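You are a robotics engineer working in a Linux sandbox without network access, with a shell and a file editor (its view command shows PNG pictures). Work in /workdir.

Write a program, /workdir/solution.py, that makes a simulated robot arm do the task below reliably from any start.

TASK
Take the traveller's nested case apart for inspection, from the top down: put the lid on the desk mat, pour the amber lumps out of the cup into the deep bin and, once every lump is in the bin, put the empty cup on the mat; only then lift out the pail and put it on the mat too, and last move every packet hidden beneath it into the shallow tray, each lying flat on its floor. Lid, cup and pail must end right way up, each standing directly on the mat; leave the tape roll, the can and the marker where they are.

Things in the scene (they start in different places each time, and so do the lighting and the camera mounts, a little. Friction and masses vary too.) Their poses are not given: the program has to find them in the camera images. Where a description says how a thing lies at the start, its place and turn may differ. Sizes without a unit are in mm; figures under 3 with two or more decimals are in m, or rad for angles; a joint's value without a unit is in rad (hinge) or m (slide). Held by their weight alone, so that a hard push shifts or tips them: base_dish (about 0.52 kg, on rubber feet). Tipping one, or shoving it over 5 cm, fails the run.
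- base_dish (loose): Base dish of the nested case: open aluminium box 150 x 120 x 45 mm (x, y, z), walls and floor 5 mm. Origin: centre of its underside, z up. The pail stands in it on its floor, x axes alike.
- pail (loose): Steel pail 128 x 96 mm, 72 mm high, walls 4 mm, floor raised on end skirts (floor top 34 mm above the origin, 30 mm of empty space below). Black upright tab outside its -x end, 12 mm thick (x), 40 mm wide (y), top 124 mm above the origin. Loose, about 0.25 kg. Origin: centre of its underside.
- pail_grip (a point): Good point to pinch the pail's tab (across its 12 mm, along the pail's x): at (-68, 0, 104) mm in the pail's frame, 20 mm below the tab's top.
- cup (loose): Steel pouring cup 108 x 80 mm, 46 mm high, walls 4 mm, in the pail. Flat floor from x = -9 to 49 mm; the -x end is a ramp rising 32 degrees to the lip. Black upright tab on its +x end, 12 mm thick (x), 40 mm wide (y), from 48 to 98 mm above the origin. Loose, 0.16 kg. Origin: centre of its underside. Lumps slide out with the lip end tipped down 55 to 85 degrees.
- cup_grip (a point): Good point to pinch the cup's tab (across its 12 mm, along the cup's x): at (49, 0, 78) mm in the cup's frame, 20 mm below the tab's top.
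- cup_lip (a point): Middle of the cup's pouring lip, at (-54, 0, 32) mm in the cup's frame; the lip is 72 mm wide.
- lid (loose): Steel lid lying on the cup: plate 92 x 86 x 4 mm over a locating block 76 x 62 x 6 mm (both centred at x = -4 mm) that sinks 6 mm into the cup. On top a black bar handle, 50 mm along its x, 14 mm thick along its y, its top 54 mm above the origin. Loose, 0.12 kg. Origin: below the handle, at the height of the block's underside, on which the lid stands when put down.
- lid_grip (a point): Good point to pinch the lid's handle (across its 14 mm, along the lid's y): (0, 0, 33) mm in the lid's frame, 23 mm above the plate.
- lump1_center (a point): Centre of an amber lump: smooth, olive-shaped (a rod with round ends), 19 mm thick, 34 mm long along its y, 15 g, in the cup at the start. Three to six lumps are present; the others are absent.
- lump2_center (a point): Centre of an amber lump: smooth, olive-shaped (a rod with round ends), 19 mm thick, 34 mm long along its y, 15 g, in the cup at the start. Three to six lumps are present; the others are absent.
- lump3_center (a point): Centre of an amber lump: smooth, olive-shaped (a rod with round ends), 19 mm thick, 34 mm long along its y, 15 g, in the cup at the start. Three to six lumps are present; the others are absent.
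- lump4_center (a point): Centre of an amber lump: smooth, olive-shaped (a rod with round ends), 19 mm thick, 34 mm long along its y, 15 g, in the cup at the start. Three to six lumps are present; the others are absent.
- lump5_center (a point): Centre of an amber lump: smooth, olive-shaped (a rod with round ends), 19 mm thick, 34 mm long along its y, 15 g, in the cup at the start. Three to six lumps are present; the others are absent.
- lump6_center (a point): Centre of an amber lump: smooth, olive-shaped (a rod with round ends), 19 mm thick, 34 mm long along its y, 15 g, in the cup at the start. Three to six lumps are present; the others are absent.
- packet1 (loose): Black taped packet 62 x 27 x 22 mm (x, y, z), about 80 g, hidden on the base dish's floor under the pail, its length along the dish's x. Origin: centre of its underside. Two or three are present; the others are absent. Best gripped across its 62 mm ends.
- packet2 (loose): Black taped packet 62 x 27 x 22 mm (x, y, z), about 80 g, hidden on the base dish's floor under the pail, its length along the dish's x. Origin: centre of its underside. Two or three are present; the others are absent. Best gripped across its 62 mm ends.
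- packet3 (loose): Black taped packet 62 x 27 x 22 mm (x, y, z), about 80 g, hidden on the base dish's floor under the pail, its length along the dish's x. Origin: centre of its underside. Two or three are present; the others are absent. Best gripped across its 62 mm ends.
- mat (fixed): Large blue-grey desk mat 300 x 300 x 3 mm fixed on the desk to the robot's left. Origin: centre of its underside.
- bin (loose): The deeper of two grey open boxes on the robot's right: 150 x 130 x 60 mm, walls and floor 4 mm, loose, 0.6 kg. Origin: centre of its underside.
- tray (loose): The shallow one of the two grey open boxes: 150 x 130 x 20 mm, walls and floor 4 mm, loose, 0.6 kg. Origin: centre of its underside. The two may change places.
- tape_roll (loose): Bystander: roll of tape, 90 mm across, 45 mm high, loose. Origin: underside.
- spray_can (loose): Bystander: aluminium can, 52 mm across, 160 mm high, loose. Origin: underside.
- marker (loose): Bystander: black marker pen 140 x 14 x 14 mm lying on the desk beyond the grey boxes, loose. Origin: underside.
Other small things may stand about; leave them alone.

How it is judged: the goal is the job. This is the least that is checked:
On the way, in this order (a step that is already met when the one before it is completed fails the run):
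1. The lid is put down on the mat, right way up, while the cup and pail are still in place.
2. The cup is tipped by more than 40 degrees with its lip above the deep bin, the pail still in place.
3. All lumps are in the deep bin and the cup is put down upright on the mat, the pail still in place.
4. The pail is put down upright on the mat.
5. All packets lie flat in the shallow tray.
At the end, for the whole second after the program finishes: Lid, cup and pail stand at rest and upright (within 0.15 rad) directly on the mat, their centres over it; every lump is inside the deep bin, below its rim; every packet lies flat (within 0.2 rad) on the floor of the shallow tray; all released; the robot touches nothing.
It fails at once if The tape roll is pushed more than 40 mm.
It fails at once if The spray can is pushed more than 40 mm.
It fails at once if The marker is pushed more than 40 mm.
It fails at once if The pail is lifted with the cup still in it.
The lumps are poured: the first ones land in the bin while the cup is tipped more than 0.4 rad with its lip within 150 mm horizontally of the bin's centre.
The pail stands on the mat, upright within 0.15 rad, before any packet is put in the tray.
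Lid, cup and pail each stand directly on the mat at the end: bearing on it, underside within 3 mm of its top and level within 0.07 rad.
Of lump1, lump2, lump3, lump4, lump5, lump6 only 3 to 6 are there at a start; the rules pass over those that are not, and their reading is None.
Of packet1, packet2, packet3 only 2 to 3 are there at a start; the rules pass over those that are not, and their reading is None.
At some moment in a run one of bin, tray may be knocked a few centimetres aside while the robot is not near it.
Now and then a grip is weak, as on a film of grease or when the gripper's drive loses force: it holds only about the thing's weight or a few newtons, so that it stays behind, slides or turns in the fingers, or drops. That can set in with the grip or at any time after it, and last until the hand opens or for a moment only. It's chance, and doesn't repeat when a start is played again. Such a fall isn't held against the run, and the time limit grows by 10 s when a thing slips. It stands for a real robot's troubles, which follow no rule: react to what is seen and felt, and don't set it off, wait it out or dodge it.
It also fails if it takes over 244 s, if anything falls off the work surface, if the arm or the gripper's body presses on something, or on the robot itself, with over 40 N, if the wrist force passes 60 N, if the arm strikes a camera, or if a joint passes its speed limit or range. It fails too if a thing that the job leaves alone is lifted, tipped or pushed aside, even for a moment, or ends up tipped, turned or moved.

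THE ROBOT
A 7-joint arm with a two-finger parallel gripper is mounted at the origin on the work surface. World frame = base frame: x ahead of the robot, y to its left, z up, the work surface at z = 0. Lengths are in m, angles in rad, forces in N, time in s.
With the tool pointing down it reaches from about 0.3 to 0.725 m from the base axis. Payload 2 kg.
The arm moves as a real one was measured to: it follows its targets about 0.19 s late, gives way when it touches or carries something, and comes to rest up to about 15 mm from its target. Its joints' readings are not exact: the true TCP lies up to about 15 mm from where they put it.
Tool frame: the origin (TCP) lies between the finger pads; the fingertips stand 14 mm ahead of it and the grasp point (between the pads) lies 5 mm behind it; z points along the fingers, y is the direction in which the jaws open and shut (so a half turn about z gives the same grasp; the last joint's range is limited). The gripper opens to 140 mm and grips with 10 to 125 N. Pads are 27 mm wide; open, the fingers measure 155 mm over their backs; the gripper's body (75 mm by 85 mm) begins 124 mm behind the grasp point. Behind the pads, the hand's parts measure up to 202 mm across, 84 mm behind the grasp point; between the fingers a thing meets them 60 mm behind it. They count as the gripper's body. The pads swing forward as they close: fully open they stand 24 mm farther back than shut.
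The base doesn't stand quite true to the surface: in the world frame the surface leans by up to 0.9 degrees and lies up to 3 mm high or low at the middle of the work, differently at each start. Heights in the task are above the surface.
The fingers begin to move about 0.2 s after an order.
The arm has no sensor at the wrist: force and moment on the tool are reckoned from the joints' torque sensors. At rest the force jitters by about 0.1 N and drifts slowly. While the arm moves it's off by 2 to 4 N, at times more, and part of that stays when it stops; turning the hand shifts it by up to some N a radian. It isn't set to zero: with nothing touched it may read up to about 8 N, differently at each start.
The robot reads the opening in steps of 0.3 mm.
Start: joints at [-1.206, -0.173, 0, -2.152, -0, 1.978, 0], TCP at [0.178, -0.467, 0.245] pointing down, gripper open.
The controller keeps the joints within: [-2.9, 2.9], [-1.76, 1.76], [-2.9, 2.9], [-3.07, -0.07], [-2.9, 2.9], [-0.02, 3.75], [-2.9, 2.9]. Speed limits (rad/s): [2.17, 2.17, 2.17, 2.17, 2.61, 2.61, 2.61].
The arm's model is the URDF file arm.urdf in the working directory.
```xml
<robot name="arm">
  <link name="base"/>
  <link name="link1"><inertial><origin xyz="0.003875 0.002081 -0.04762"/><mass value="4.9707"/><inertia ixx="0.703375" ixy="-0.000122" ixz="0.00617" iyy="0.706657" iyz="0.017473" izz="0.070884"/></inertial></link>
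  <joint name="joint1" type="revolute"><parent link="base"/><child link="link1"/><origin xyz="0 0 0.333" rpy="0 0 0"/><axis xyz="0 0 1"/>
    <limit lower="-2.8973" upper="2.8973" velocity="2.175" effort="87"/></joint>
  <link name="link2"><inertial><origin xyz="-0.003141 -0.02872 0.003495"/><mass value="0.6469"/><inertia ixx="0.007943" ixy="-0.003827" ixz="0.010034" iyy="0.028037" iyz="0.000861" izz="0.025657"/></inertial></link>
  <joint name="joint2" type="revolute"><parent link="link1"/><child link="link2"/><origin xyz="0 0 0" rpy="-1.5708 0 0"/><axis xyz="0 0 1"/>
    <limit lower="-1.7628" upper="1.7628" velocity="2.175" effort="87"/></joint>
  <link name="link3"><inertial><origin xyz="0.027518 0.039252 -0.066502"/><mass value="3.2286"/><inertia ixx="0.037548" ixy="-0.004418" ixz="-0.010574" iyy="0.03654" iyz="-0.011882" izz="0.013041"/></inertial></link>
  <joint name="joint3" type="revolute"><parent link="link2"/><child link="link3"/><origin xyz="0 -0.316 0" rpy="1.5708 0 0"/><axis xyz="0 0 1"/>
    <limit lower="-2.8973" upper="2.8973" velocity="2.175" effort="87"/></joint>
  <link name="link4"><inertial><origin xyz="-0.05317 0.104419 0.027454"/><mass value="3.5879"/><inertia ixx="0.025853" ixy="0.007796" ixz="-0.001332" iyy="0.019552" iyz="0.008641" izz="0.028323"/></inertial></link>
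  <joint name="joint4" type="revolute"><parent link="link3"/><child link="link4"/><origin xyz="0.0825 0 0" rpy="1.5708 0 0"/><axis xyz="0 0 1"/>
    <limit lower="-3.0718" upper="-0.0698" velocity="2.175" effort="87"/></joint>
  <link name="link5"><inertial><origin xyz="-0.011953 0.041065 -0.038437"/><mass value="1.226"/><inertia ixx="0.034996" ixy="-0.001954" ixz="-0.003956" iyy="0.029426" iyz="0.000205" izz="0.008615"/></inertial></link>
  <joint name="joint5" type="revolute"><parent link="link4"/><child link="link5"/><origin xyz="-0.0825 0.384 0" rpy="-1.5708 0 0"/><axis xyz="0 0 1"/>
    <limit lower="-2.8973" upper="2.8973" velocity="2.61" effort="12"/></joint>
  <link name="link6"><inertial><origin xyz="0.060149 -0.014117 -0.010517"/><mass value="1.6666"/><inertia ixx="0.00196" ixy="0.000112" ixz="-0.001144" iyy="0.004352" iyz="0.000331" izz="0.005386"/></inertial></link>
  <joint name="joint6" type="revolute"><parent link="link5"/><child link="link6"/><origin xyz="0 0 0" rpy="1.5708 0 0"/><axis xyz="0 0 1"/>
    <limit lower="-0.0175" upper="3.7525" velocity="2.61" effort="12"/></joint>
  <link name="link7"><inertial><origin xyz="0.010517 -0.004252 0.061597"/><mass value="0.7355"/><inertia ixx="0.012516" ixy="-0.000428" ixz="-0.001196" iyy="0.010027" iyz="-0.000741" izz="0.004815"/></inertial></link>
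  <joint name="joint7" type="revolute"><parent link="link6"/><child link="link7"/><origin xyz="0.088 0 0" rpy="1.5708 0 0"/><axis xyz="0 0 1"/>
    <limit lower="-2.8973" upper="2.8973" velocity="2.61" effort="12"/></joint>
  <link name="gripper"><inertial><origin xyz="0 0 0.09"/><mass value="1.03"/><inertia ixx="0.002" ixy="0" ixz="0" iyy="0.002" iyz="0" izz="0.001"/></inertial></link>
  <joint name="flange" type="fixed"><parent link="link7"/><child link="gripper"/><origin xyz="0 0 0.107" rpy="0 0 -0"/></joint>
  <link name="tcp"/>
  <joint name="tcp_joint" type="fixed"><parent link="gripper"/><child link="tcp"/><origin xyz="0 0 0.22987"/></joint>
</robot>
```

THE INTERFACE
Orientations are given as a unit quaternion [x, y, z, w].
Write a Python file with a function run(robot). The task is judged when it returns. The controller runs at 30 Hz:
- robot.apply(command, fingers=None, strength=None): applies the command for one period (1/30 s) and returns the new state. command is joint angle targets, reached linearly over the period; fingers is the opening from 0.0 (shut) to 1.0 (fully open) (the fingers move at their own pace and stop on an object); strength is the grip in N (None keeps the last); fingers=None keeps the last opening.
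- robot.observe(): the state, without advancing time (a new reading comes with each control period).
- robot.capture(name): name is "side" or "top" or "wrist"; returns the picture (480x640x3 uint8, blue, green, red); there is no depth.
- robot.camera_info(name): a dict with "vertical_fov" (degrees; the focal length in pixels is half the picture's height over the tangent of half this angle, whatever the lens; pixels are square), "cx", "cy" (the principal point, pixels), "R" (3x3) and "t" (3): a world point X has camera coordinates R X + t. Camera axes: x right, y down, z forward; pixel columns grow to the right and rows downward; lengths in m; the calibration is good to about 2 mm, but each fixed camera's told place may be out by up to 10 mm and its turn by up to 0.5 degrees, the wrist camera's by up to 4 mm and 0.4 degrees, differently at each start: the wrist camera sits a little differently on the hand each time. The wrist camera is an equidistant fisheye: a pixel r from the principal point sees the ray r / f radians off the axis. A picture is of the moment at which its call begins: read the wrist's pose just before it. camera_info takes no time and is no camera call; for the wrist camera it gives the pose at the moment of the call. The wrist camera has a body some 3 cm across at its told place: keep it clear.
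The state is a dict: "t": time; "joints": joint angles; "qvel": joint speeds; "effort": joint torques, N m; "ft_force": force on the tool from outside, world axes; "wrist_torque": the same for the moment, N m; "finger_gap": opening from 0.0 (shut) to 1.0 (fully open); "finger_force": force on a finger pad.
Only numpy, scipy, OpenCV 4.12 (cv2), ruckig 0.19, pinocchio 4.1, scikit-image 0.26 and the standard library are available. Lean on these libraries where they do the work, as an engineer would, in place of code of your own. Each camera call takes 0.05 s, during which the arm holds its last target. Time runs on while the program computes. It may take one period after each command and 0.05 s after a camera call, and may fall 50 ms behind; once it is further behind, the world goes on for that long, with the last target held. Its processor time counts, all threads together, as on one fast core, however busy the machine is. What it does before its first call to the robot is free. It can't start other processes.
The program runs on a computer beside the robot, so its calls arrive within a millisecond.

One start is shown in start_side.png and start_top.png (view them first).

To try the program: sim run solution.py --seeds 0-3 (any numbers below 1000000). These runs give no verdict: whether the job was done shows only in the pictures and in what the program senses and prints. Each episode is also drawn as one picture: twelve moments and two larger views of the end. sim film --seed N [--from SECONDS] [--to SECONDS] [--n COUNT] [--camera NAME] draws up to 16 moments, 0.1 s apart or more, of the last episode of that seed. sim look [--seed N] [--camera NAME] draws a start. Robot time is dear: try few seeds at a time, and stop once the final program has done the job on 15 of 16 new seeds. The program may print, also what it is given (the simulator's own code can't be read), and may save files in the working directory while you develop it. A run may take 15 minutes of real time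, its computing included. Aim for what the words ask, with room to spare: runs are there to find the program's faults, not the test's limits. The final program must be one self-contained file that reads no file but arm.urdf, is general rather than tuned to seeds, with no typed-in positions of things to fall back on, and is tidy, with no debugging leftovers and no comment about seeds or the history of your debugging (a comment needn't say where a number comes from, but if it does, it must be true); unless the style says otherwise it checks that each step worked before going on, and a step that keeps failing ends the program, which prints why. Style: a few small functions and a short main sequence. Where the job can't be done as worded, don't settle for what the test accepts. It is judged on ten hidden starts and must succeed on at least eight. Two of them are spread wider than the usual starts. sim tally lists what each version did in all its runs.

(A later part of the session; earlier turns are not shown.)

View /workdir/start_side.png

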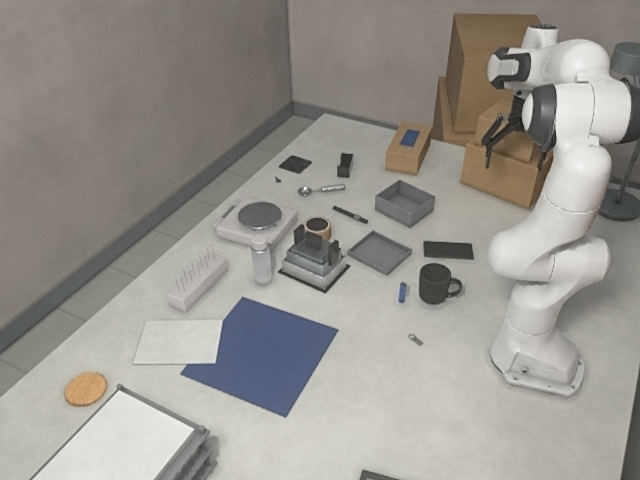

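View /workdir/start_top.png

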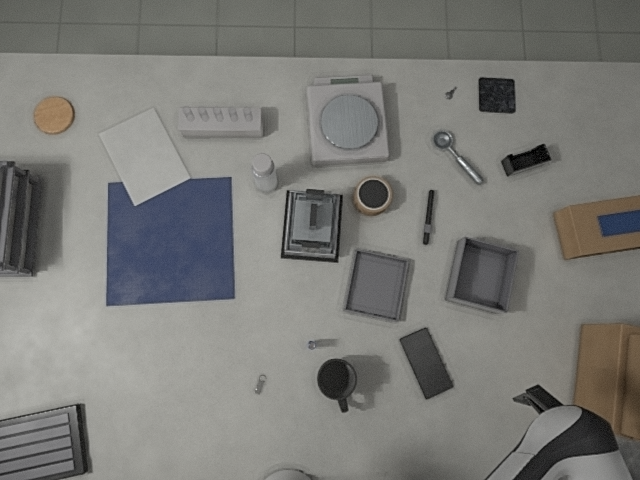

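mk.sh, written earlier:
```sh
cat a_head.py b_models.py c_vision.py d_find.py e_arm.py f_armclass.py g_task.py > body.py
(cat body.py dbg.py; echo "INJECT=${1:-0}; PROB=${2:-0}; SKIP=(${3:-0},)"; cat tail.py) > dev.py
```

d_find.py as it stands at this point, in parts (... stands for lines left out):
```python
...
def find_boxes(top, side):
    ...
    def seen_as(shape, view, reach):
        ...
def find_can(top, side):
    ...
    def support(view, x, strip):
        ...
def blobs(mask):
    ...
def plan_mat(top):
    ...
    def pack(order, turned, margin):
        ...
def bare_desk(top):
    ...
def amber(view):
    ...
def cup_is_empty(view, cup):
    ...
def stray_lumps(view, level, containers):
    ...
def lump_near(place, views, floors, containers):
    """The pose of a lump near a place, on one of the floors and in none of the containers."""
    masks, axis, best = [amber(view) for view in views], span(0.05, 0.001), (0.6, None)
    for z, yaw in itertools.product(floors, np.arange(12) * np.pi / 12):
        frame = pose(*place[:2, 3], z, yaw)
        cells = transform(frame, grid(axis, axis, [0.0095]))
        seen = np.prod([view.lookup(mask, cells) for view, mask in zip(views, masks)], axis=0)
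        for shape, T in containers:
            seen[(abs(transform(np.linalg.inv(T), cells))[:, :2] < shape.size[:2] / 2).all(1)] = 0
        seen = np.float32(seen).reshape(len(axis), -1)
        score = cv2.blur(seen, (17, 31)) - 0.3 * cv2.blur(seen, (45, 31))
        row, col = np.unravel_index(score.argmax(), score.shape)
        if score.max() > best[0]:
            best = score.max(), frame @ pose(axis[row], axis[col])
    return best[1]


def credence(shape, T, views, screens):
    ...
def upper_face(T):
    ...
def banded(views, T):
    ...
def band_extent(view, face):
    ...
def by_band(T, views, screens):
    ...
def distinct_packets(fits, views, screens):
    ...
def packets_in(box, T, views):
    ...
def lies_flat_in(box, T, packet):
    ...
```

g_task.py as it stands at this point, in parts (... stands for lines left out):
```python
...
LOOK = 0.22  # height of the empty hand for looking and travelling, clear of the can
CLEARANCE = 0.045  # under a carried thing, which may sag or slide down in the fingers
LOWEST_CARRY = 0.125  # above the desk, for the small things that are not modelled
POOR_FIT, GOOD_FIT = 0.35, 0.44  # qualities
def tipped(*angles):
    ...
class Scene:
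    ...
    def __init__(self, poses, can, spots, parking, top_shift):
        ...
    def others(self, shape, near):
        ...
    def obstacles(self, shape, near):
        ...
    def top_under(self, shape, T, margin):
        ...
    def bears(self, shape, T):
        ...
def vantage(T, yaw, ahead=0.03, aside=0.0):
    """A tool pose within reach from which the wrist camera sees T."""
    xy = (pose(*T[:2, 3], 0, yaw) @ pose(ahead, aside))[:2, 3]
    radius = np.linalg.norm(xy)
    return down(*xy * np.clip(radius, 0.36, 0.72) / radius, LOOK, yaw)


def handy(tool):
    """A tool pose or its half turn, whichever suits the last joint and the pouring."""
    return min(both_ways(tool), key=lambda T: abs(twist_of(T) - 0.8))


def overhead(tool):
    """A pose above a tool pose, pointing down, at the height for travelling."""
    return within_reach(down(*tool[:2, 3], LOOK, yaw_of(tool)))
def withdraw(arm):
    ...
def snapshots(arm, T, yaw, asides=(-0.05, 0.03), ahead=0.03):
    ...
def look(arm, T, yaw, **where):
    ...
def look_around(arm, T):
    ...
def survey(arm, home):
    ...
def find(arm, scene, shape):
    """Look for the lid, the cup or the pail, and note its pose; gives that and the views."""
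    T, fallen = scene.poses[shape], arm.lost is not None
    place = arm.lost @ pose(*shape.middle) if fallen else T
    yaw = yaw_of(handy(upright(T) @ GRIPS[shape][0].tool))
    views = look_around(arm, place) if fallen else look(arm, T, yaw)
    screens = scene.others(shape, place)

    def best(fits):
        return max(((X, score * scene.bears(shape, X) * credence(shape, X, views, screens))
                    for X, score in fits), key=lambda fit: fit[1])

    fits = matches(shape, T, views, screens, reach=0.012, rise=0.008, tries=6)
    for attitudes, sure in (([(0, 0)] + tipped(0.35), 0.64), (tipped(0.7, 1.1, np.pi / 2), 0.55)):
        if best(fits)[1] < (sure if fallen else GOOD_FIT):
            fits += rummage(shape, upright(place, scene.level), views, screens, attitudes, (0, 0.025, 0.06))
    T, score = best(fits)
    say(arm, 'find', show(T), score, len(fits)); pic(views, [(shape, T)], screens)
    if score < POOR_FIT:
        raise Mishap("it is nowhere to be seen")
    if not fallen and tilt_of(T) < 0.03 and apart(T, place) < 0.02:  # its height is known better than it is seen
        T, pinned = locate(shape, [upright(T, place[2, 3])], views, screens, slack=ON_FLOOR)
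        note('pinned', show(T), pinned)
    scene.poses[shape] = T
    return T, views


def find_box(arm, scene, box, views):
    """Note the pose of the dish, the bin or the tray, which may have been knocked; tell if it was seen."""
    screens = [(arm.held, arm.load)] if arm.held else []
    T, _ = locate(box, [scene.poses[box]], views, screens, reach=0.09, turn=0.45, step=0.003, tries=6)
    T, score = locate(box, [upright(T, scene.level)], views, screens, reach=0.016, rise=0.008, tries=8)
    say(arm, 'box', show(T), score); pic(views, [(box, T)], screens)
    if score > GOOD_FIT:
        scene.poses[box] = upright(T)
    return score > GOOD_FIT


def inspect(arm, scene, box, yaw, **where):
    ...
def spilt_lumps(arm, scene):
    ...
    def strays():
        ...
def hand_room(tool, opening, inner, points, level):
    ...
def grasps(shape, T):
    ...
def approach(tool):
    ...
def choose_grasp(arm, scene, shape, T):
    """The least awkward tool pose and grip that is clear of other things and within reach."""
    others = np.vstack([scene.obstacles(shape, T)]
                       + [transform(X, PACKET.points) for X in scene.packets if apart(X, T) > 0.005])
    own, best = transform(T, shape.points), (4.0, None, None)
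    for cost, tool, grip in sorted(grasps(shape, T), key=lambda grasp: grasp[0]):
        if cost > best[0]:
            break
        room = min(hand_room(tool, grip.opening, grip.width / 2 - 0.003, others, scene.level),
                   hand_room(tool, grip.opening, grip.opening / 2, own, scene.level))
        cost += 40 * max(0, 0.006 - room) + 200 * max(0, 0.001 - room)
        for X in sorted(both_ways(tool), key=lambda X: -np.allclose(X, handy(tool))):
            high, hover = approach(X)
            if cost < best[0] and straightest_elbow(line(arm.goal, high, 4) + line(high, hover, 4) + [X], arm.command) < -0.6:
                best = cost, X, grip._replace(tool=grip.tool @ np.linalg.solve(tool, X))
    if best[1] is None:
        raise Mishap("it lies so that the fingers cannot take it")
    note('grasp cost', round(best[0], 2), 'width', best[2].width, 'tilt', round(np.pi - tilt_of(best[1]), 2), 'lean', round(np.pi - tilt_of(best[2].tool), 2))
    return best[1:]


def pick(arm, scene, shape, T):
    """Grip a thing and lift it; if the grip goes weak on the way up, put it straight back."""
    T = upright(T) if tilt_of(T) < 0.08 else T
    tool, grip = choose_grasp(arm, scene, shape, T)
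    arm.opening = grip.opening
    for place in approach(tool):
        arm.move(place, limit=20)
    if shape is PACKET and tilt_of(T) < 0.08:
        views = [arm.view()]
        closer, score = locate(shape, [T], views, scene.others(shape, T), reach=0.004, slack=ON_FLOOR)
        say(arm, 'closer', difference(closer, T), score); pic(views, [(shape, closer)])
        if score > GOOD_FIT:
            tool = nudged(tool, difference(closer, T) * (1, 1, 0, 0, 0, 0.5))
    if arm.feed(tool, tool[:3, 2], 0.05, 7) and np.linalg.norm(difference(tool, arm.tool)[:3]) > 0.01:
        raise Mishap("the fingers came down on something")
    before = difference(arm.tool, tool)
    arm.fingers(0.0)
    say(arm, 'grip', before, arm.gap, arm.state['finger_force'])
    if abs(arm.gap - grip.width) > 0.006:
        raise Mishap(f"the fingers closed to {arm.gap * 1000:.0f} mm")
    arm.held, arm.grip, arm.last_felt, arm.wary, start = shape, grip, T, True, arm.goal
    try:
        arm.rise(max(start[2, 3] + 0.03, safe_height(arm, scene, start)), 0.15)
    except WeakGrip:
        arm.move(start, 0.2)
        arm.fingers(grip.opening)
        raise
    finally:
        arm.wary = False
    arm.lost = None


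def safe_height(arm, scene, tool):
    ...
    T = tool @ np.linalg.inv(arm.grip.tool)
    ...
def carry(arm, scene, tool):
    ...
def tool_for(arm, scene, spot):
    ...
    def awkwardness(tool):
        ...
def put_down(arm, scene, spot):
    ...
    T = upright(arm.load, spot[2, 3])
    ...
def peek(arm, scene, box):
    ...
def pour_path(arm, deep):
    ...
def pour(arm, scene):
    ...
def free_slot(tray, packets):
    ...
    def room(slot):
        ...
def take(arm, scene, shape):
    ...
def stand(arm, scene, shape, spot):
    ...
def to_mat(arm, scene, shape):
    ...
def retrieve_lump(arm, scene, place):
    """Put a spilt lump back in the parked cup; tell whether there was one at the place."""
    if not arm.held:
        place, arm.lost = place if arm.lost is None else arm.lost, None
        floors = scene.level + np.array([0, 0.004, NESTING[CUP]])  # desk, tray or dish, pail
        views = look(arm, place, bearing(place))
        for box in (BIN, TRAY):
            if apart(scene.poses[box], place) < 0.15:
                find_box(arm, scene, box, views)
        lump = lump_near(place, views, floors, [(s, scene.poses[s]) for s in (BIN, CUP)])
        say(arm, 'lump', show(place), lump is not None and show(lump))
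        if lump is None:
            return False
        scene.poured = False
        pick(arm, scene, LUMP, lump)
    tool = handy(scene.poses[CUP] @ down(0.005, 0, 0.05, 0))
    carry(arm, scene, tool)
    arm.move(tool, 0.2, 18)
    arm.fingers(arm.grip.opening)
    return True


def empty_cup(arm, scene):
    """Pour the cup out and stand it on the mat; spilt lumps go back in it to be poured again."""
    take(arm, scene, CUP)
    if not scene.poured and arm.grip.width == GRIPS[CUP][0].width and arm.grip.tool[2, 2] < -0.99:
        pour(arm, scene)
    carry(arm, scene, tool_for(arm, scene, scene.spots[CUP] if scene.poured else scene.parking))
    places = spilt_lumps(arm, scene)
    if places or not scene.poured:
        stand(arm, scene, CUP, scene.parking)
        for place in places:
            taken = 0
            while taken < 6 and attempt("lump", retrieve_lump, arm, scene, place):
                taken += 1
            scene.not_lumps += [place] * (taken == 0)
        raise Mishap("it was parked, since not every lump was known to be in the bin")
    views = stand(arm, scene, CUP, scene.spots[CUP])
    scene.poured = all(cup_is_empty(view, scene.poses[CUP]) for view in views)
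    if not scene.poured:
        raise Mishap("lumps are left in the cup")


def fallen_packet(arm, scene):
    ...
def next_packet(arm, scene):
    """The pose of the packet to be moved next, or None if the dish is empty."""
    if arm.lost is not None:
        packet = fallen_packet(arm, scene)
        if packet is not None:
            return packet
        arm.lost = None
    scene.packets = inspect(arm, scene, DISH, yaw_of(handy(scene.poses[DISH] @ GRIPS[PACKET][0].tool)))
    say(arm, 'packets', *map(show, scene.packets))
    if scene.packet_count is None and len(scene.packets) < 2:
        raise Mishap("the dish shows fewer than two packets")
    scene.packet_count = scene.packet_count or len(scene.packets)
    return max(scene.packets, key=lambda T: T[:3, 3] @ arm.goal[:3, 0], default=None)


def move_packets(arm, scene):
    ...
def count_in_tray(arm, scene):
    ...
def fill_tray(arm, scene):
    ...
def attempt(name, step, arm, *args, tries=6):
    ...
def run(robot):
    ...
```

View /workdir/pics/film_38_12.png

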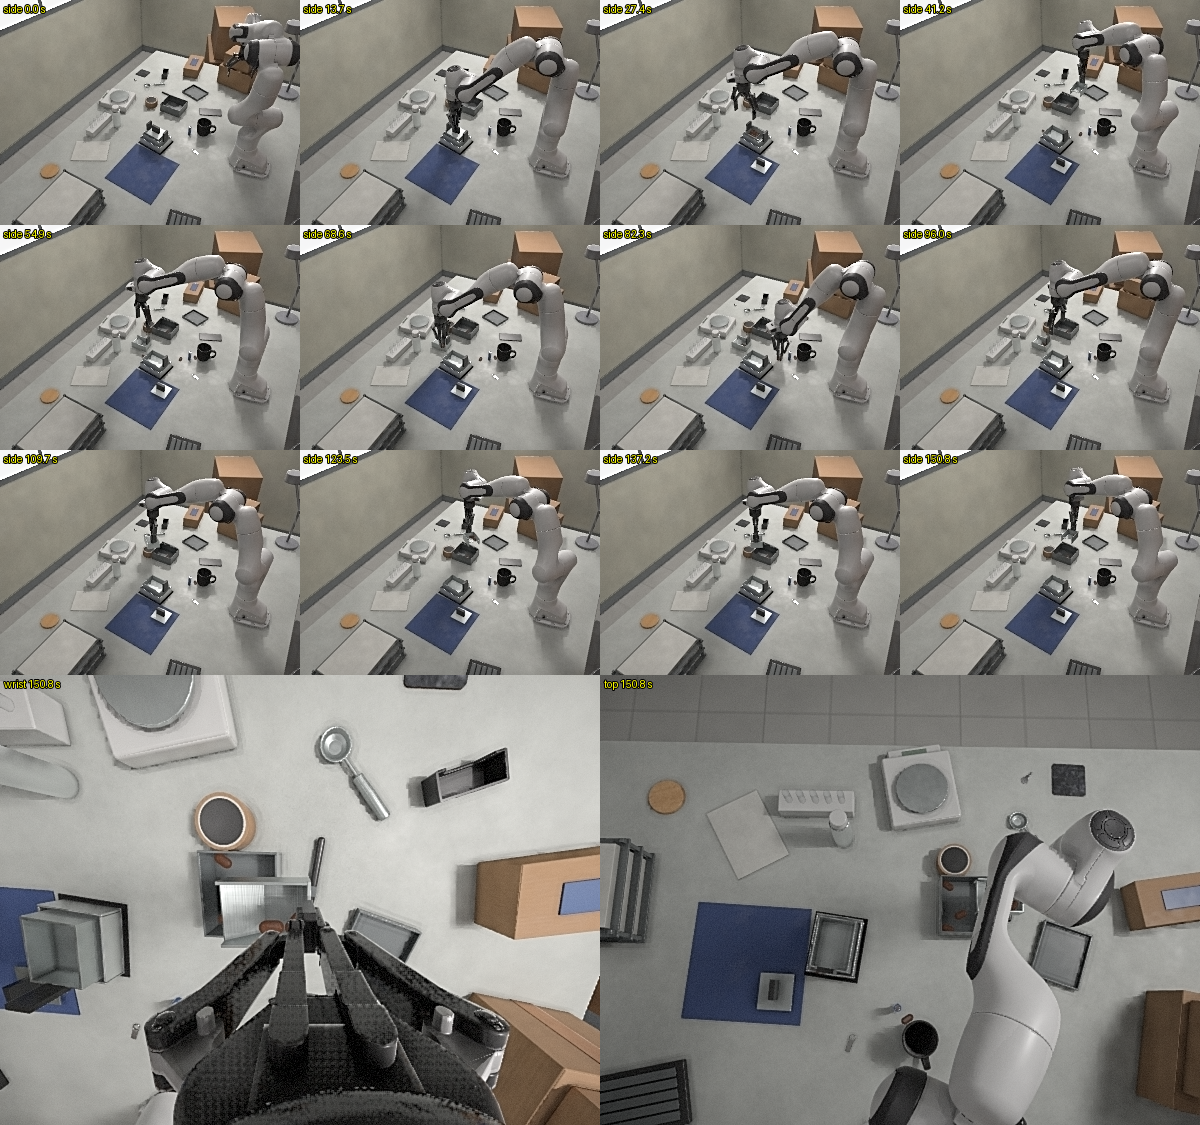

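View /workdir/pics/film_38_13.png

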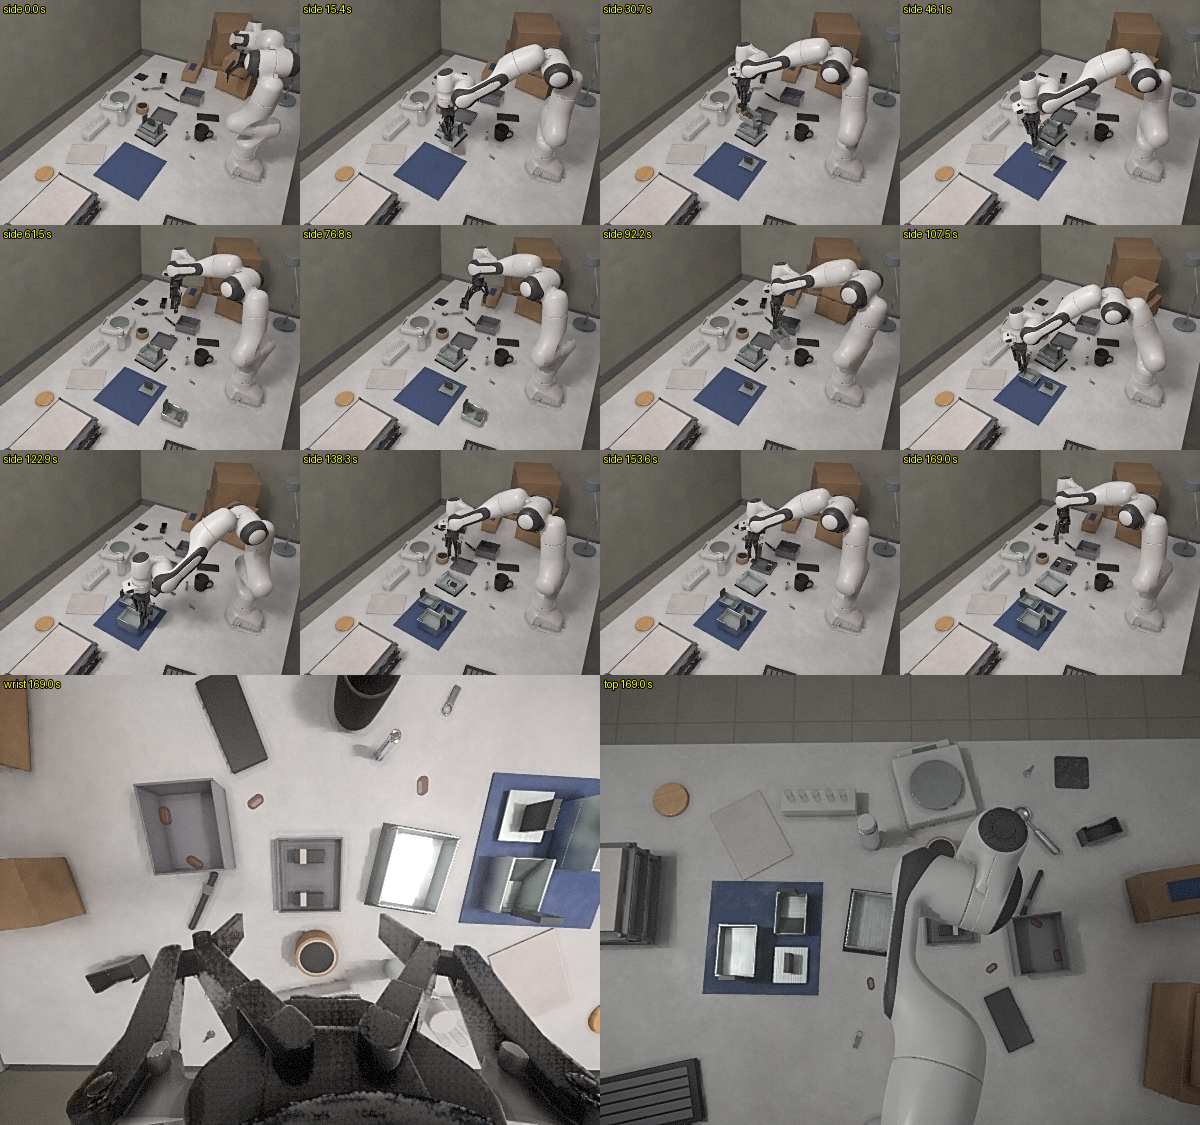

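```bash
cd /workdir && cat > t23.py <<'E'
exec(open('ld.py').read())
def pair(tag,m,t):
    L=pickle.load(open('d/%s.pkl'%tag,'rb'));tt=np.array([s[3]['t'] for s in L['shots']]);k=abs(tt-t).argmin();V=[]
    for n,im,i,st in L['shots'][k-1:k+1]:
        H=forward(st['joints']);i=dict(i);i['t']=i['t']-i['R']@H[:3,:3]@np.array(m);V.append(View(im,i,hand_outlines(st['finger_gap']*.14)))
    return V
m3=[-0.0003,0.0019,0.0019];m2=[0.0007,-0.0009,0.0024]
ims=[]
for tag,m,t,p,lv in [('r2333055',m3,56.6,(.4032,.0252),-.0005),('r2333055',m3,79.2,(.4432,-.2911),-.0005),('r2333055',m3,59.4,(.5546,-.2609),-.0005),('r2328192',m2,92.8,(.3274,-.0833),-.003),('r2328192',m2,61,(.6188,.0632),-.003),('r2328192',m2,74.2,(.6188,.0632),-.003)]:
    V=pair(tag,m,t);T=lump_near(pose(*p),V,lv+np.array([0,.004,.039]),[]);print(T is not None and show(T))
    for v in V:
        raw=v.image.copy()
        cs,_=cv2.findContours(amber(v),cv2.RETR_LIST,cv2.CHAIN_APPROX_NONE);cv2.drawContours(v.image,cs,-1,(0,255,0),1)
        ims.append(draw(v,[(LUMP,T if T is not None else pose(*p,lv))],r=50,size=400))
sheet(ims,4)
E
python3 t23.py
```

View /workdir/m.png

```text
False
False
(548.6 -265.9 -0.5 yaw 0.000 tilt 0.000)
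False
(618.7 61.0 -3.0 yaw 2.618 tilt 0.000)
False
```

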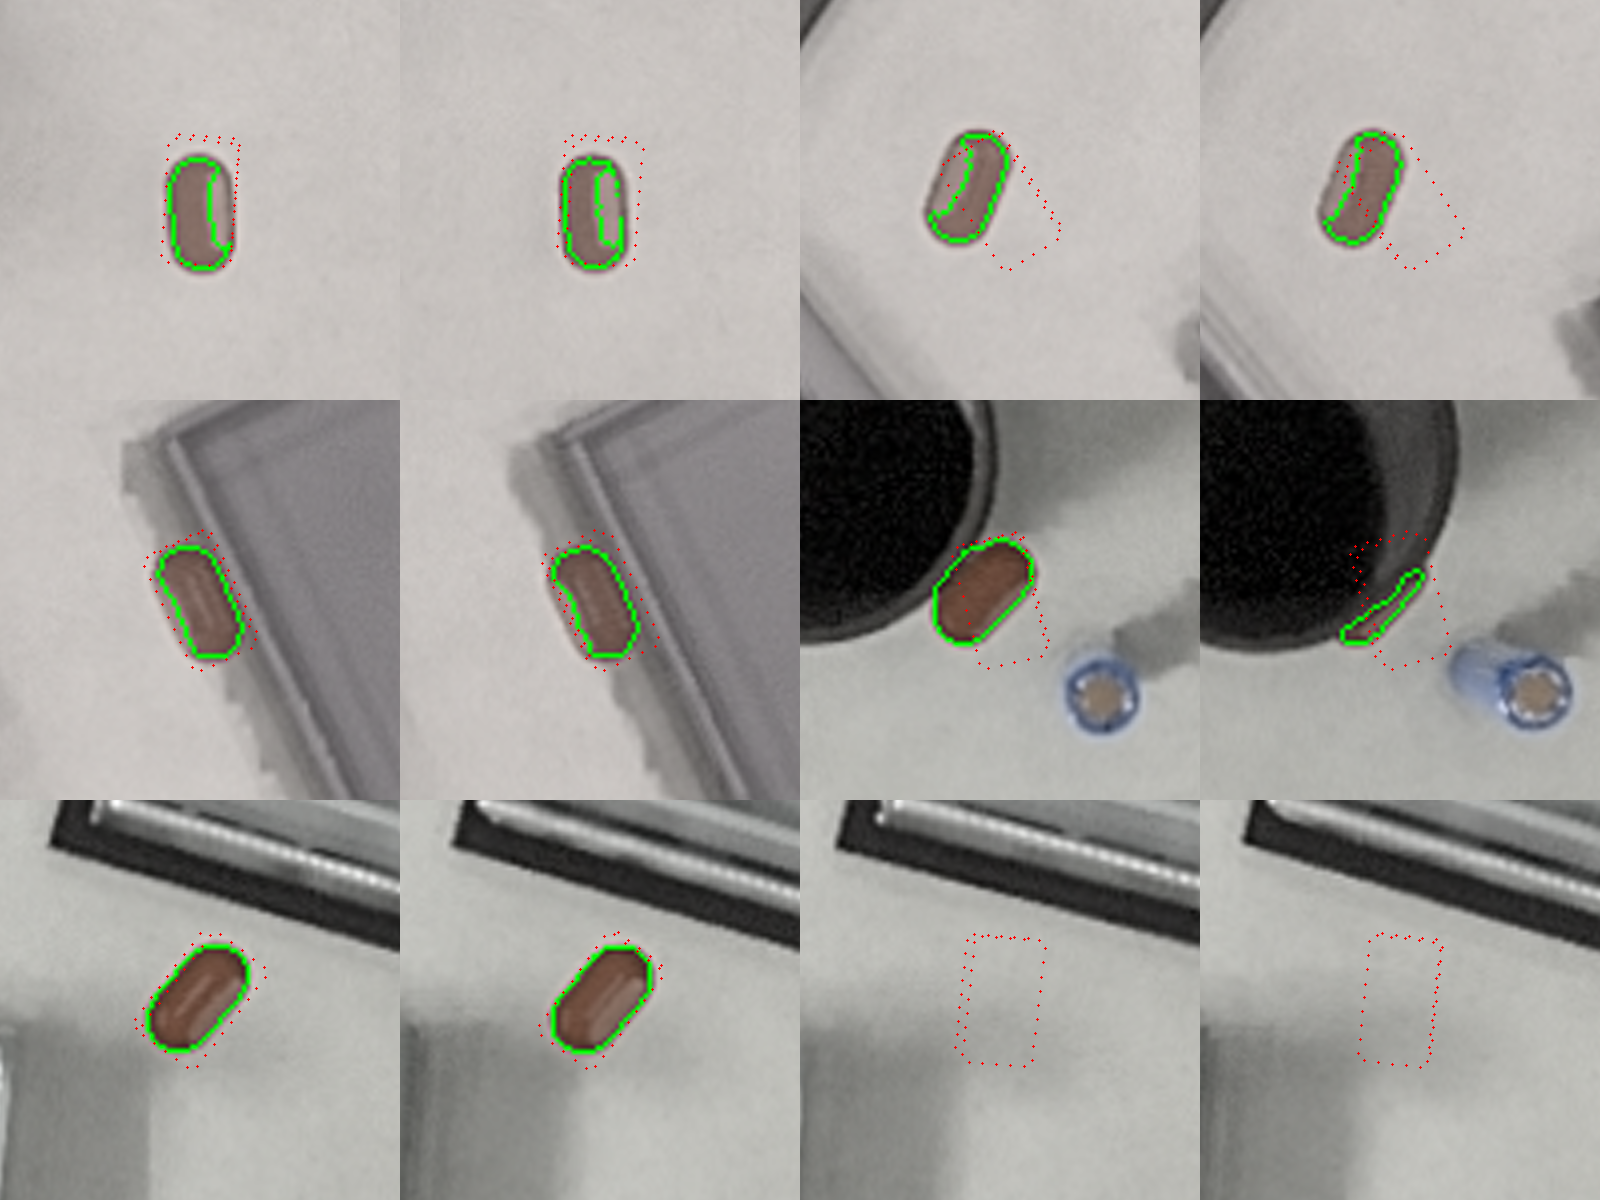

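```bash
cd /workdir && python3 - <<'E'
def sub(f,a,b):
    s=open(f).read(); assert s.count(a)==1,(f,a,s.count(a)); open(f,'w').write(s.replace(a,b))
sub('d_find.py','(0.6, None)','(0.3, None)')
sub('d_find.py','seen = np.prod([view.lookup(mask','seen = np.mean([view.lookup(mask')
sub('g_task.py','''def handy(tool):
    """A tool pose or its half turn, whichever suits the last joint and the pouring."""
    return min(both_ways(tool), key=lambda T: abs(twist_of(T) - 0.8))''','''def handy(shape, tool):
    """A tool pose or its half turn, whichever suits the last joint; the cup pours one way round only."""
    if shape is CUP and abs(twist_of(tool)) < 2.6:
        return tool
    return min(both_ways(tool), key=lambda T: abs(twist_of(T) - 0.8))''')
sub('g_task.py','handy(upright(T) @','handy(shape, upright(T) @')
sub('g_task.py','''        for X in sorted(both_ways(tool), key=lambda X: -np.allclose(X, handy(tool))):
            high, hover = approach(X)
            if cost < best[0] and straightest_elbow(line(arm.goal, high, 4) + line(high, hover, 4) + [X], arm.command) < -0.6:
''','''        for X in both_ways(handy(shape, tool)):
            high, hover = approach(X)
            path = line(arm.goal, high, 4) + line(high, hover, 4) + [X]
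            if cost < best[0] and straightest_elbow(path, arm.command) < -0.6:
''')
sub('g_task.py','handy(scene.poses[CUP] @ down','handy(LUMP, scene.poses[CUP] @ down')
sub('g_task.py','handy(scene.poses[DISH] @','handy(PACKET, scene.poses[DISH] @')
sub('g_task.py','if not scene.poured and arm.grip.width == GRIPS[CUP][0].width and arm.grip.tool[2, 2] < -0.99:','if not scene.poured and np.allclose(arm.grip.tool, GRIPS[CUP][0].tool, atol=0.05):')
E
python3 t23.py; sh mk.sh 0
cat > fin.py <<'E'
import re
out=[]
for l in open('body.py'):
    s=l.strip()
    if re.match(r'(say|note|pic)\(',s) or s.startswith('before = difference'): continue
    out.append(l.replace('T, pinned = locate','T, _ = locate'))
t=re.sub(r'\n{4,}','\n\n\n',''.join(out))
open('solution.py','w').write(t)
E
python3 fin.py; grep -n "say(\|note(\|pic(\|show(" solution.py; awk 'length>120' solution.py; wc -l solution.py; python3 -m pyflakes solution.py 2>&1 | head; python3 - <<'E'
import ast,re
src=open('/workdir/solution.py').read();t=ast.parse(src)
names=[n.name for n in ast.walk(t) if isinstance(n,(ast.FunctionDef,ast.ClassDef))]+re.findall(r'^([A-Z_]+)\b',src,re.M)+re.findall(r'self\.(\w+)',src)
print([n for n in set(names) if len(re.findall(r'\b%s\b'%n,src))<2])
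E
```

```text
(407.8 23.3 -0.5 yaw 0.262 tilt 0.000)
(436.4 -297.3 -0.5 yaw 2.094 tilt 0.000)
(548.6 -265.9 -0.5 yaw 0.000 tilt 0.000)
(324.6 -88.4 -3.0 yaw 2.094 tilt 0.000)
(618.7 61.0 -3.0 yaw 2.618 tilt 0.000)
False
1303 solution.py
['run']
```

```bash
cd /workdir && sim run solution.py --seeds 100-103 2>&1 | tee f1.txt
```

```text
seed 100: ran (127.93 s, 7.42 s of it while the program computed)
  peaks (forces smoothed over 0.04 s; joint_speed as a share of its limit): {'wrist_N': 8.82, 'joint_speed': 0.5}
  printed:
    Done.
seed 101: ran (133.91 s, 9.89 s of it while the program computed)
  peaks (forces smoothed over 0.04 s; joint_speed as a share of its limit): {'wrist_N': 10.48, 'joint_speed': 0.51}
  printed:
    93 s, packets: the grip went weak
    Done.
seed 102: ran (187.94 s, 9.79 s of it while the program computed)
  peaks (forces smoothed over 0.04 s; joint_speed as a share of its limit): {'wrist_N': 8.78, 'joint_speed': 0.51}
  printed:
    73 s, cup: it was parked, since not every lump was known to be in the bin
    111 s, pail: the grip went weak
    Done.
seed 103: ran (131.74 s, 23.18 s of it while the program computed)
  peaks (forces smoothed over 0.04 s; joint_speed as a share of its limit): {'wrist_N': 9.64, 'joint_speed': 0.53}
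  printed:
    75 s, packets: it slipped out of the fingers
    85 s, packets: the fingers came down on something
    97 s, packets: the fingers came down on something
    109 s, packets: the fingers came down on something
    120 s, packets: the fingers came down on something
    130 s, packets: the fingers came down on something
    Stopped: the packets step failed 6 times
seed 100 drawn, picture: /workdir/pics/film_42_100.png
seed 101 drawn, picture: /workdir/pics/film_42_101.png
seed 102 drawn, picture: /workdir/pics/film_42_102.png
seed 103 drawn, picture: /workdir/pics/film_42_103.png
4 run
```

View /workdir/pics/film_42_103.png

View /workdir/pics/film_42_102.png

```bash
cd /workdir && sim film --seed 103 --from 72 --to 87 --n 16 --camera wrist; sim film --seed 102 --from 30 --to 75 --n 16 --camera wrist; sim tally solution.py
```

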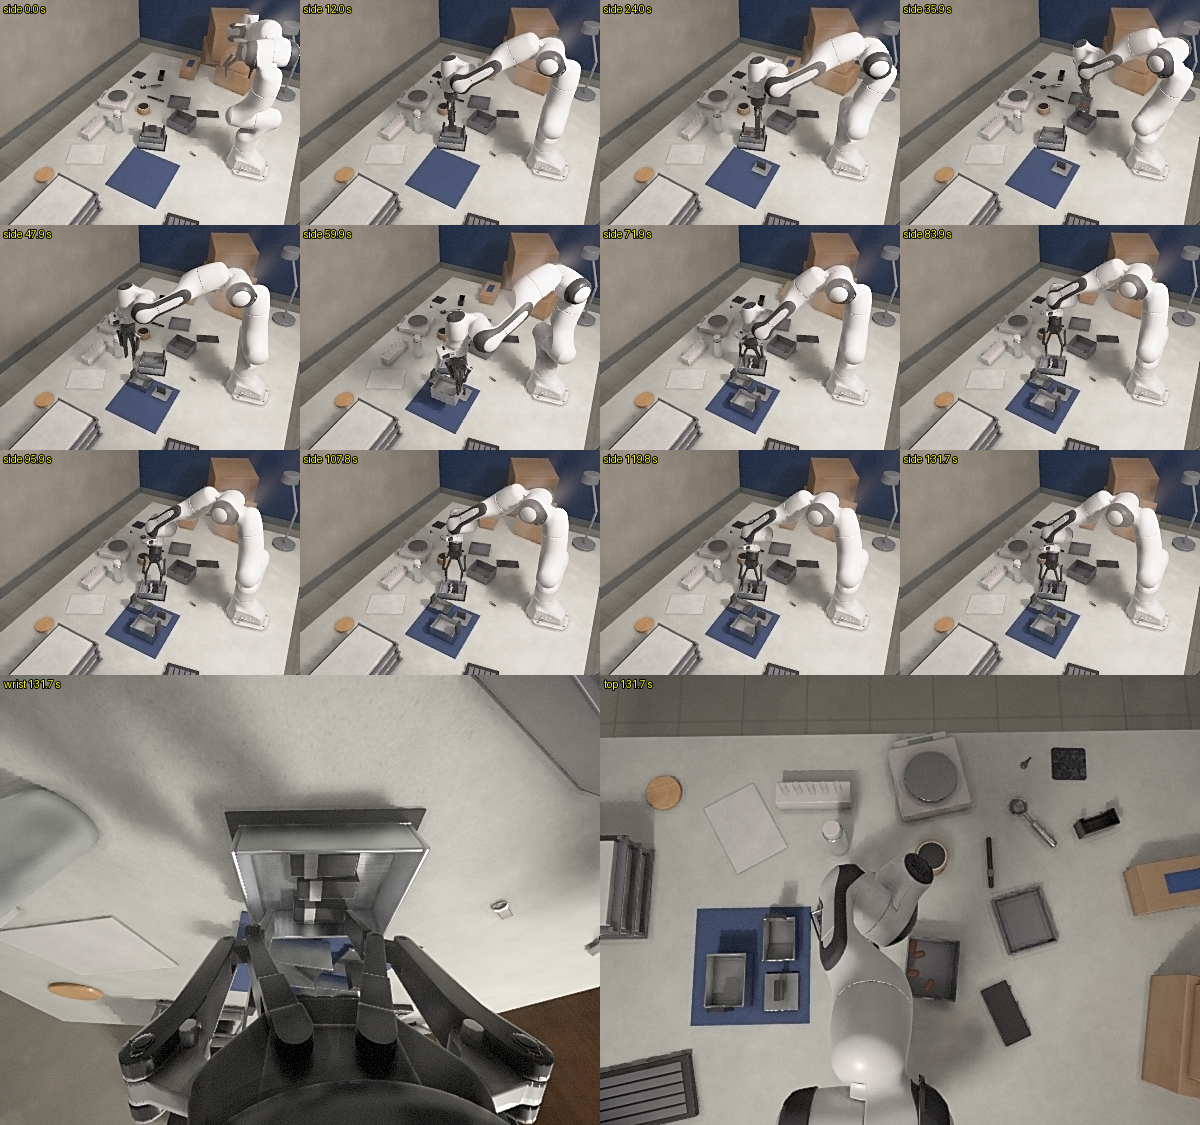

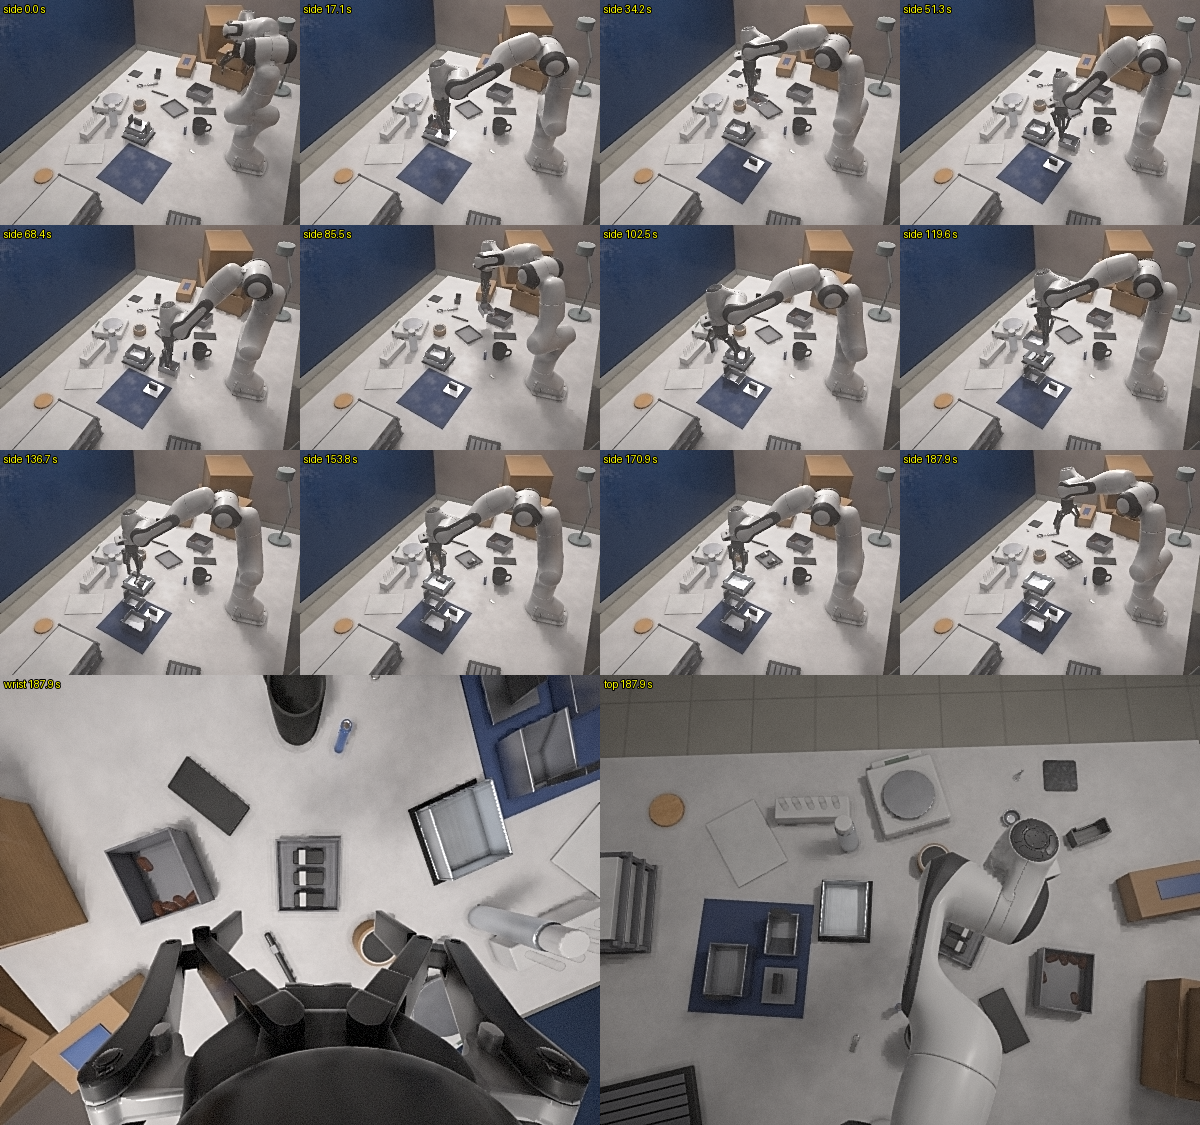

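```text
picture: /workdir/pics/part_3_103.png
picture: /workdir/pics/part_4_102.png
version 1, p0.py: 2 runs, on seeds 0-1; peak wrist force 0 N, highest fall 0 mm, largest shift of a thing to be left alone 0 mm
version 2, p1.py: 1 runs, on seeds 0; peak wrist force 1 N, highest fall 0 mm, largest shift of a thing to be left alone 0 mm
version 3, p0.py: 16 runs, on seeds 2-17; peak wrist force 0 N, highest fall 0 mm, largest shift of a thing to be left alone 0 mm
version 4, dev.py: 1 runs, on seeds 0; peak wrist force 5 N, highest fall 79 mm, largest shift of a thing to be left alone 0 mm
version 5, dev.py: 4 runs, on seeds 1-4; peak wrist force 12 N, highest fall 60 mm, largest shift of a thing to be left alone 0 mm
version 6, dev.py: 4 runs, on seeds 1,5-7; peak wrist force 12 N, highest fall 65 mm, largest shift of a thing to be left alone 45 mm
version 7, dev.py: 4 runs, on seeds 8-11; peak wrist force 13 N, highest fall 86 mm, largest shift of a thing to be left alone 0 mm
version 8, devA.py: 2 runs, on seeds 12-13; peak wrist force 28 N, highest fall 57 mm, largest shift of a thing to be left alone 30 mm
version 9, devB.py: 2 runs, on seeds 14-15; peak wrist force 12 N, highest fall 73 mm, largest shift of a thing to be left alone 0 mm
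version 10, devA.py: 2 runs, on seeds 12-13; peak wrist force 17 N, highest fall 674 mm, largest shift of a thing to be left alone 20 mm
version 11, solution.py as it stands: 4 runs, on seeds 100-103; peak wrist force 10 N, highest fall 81 mm, largest shift of a thing to be left alone 0 mm
```

View /workdir/pics/part_3_103.png

View /workdir/pics/part_4_102.png

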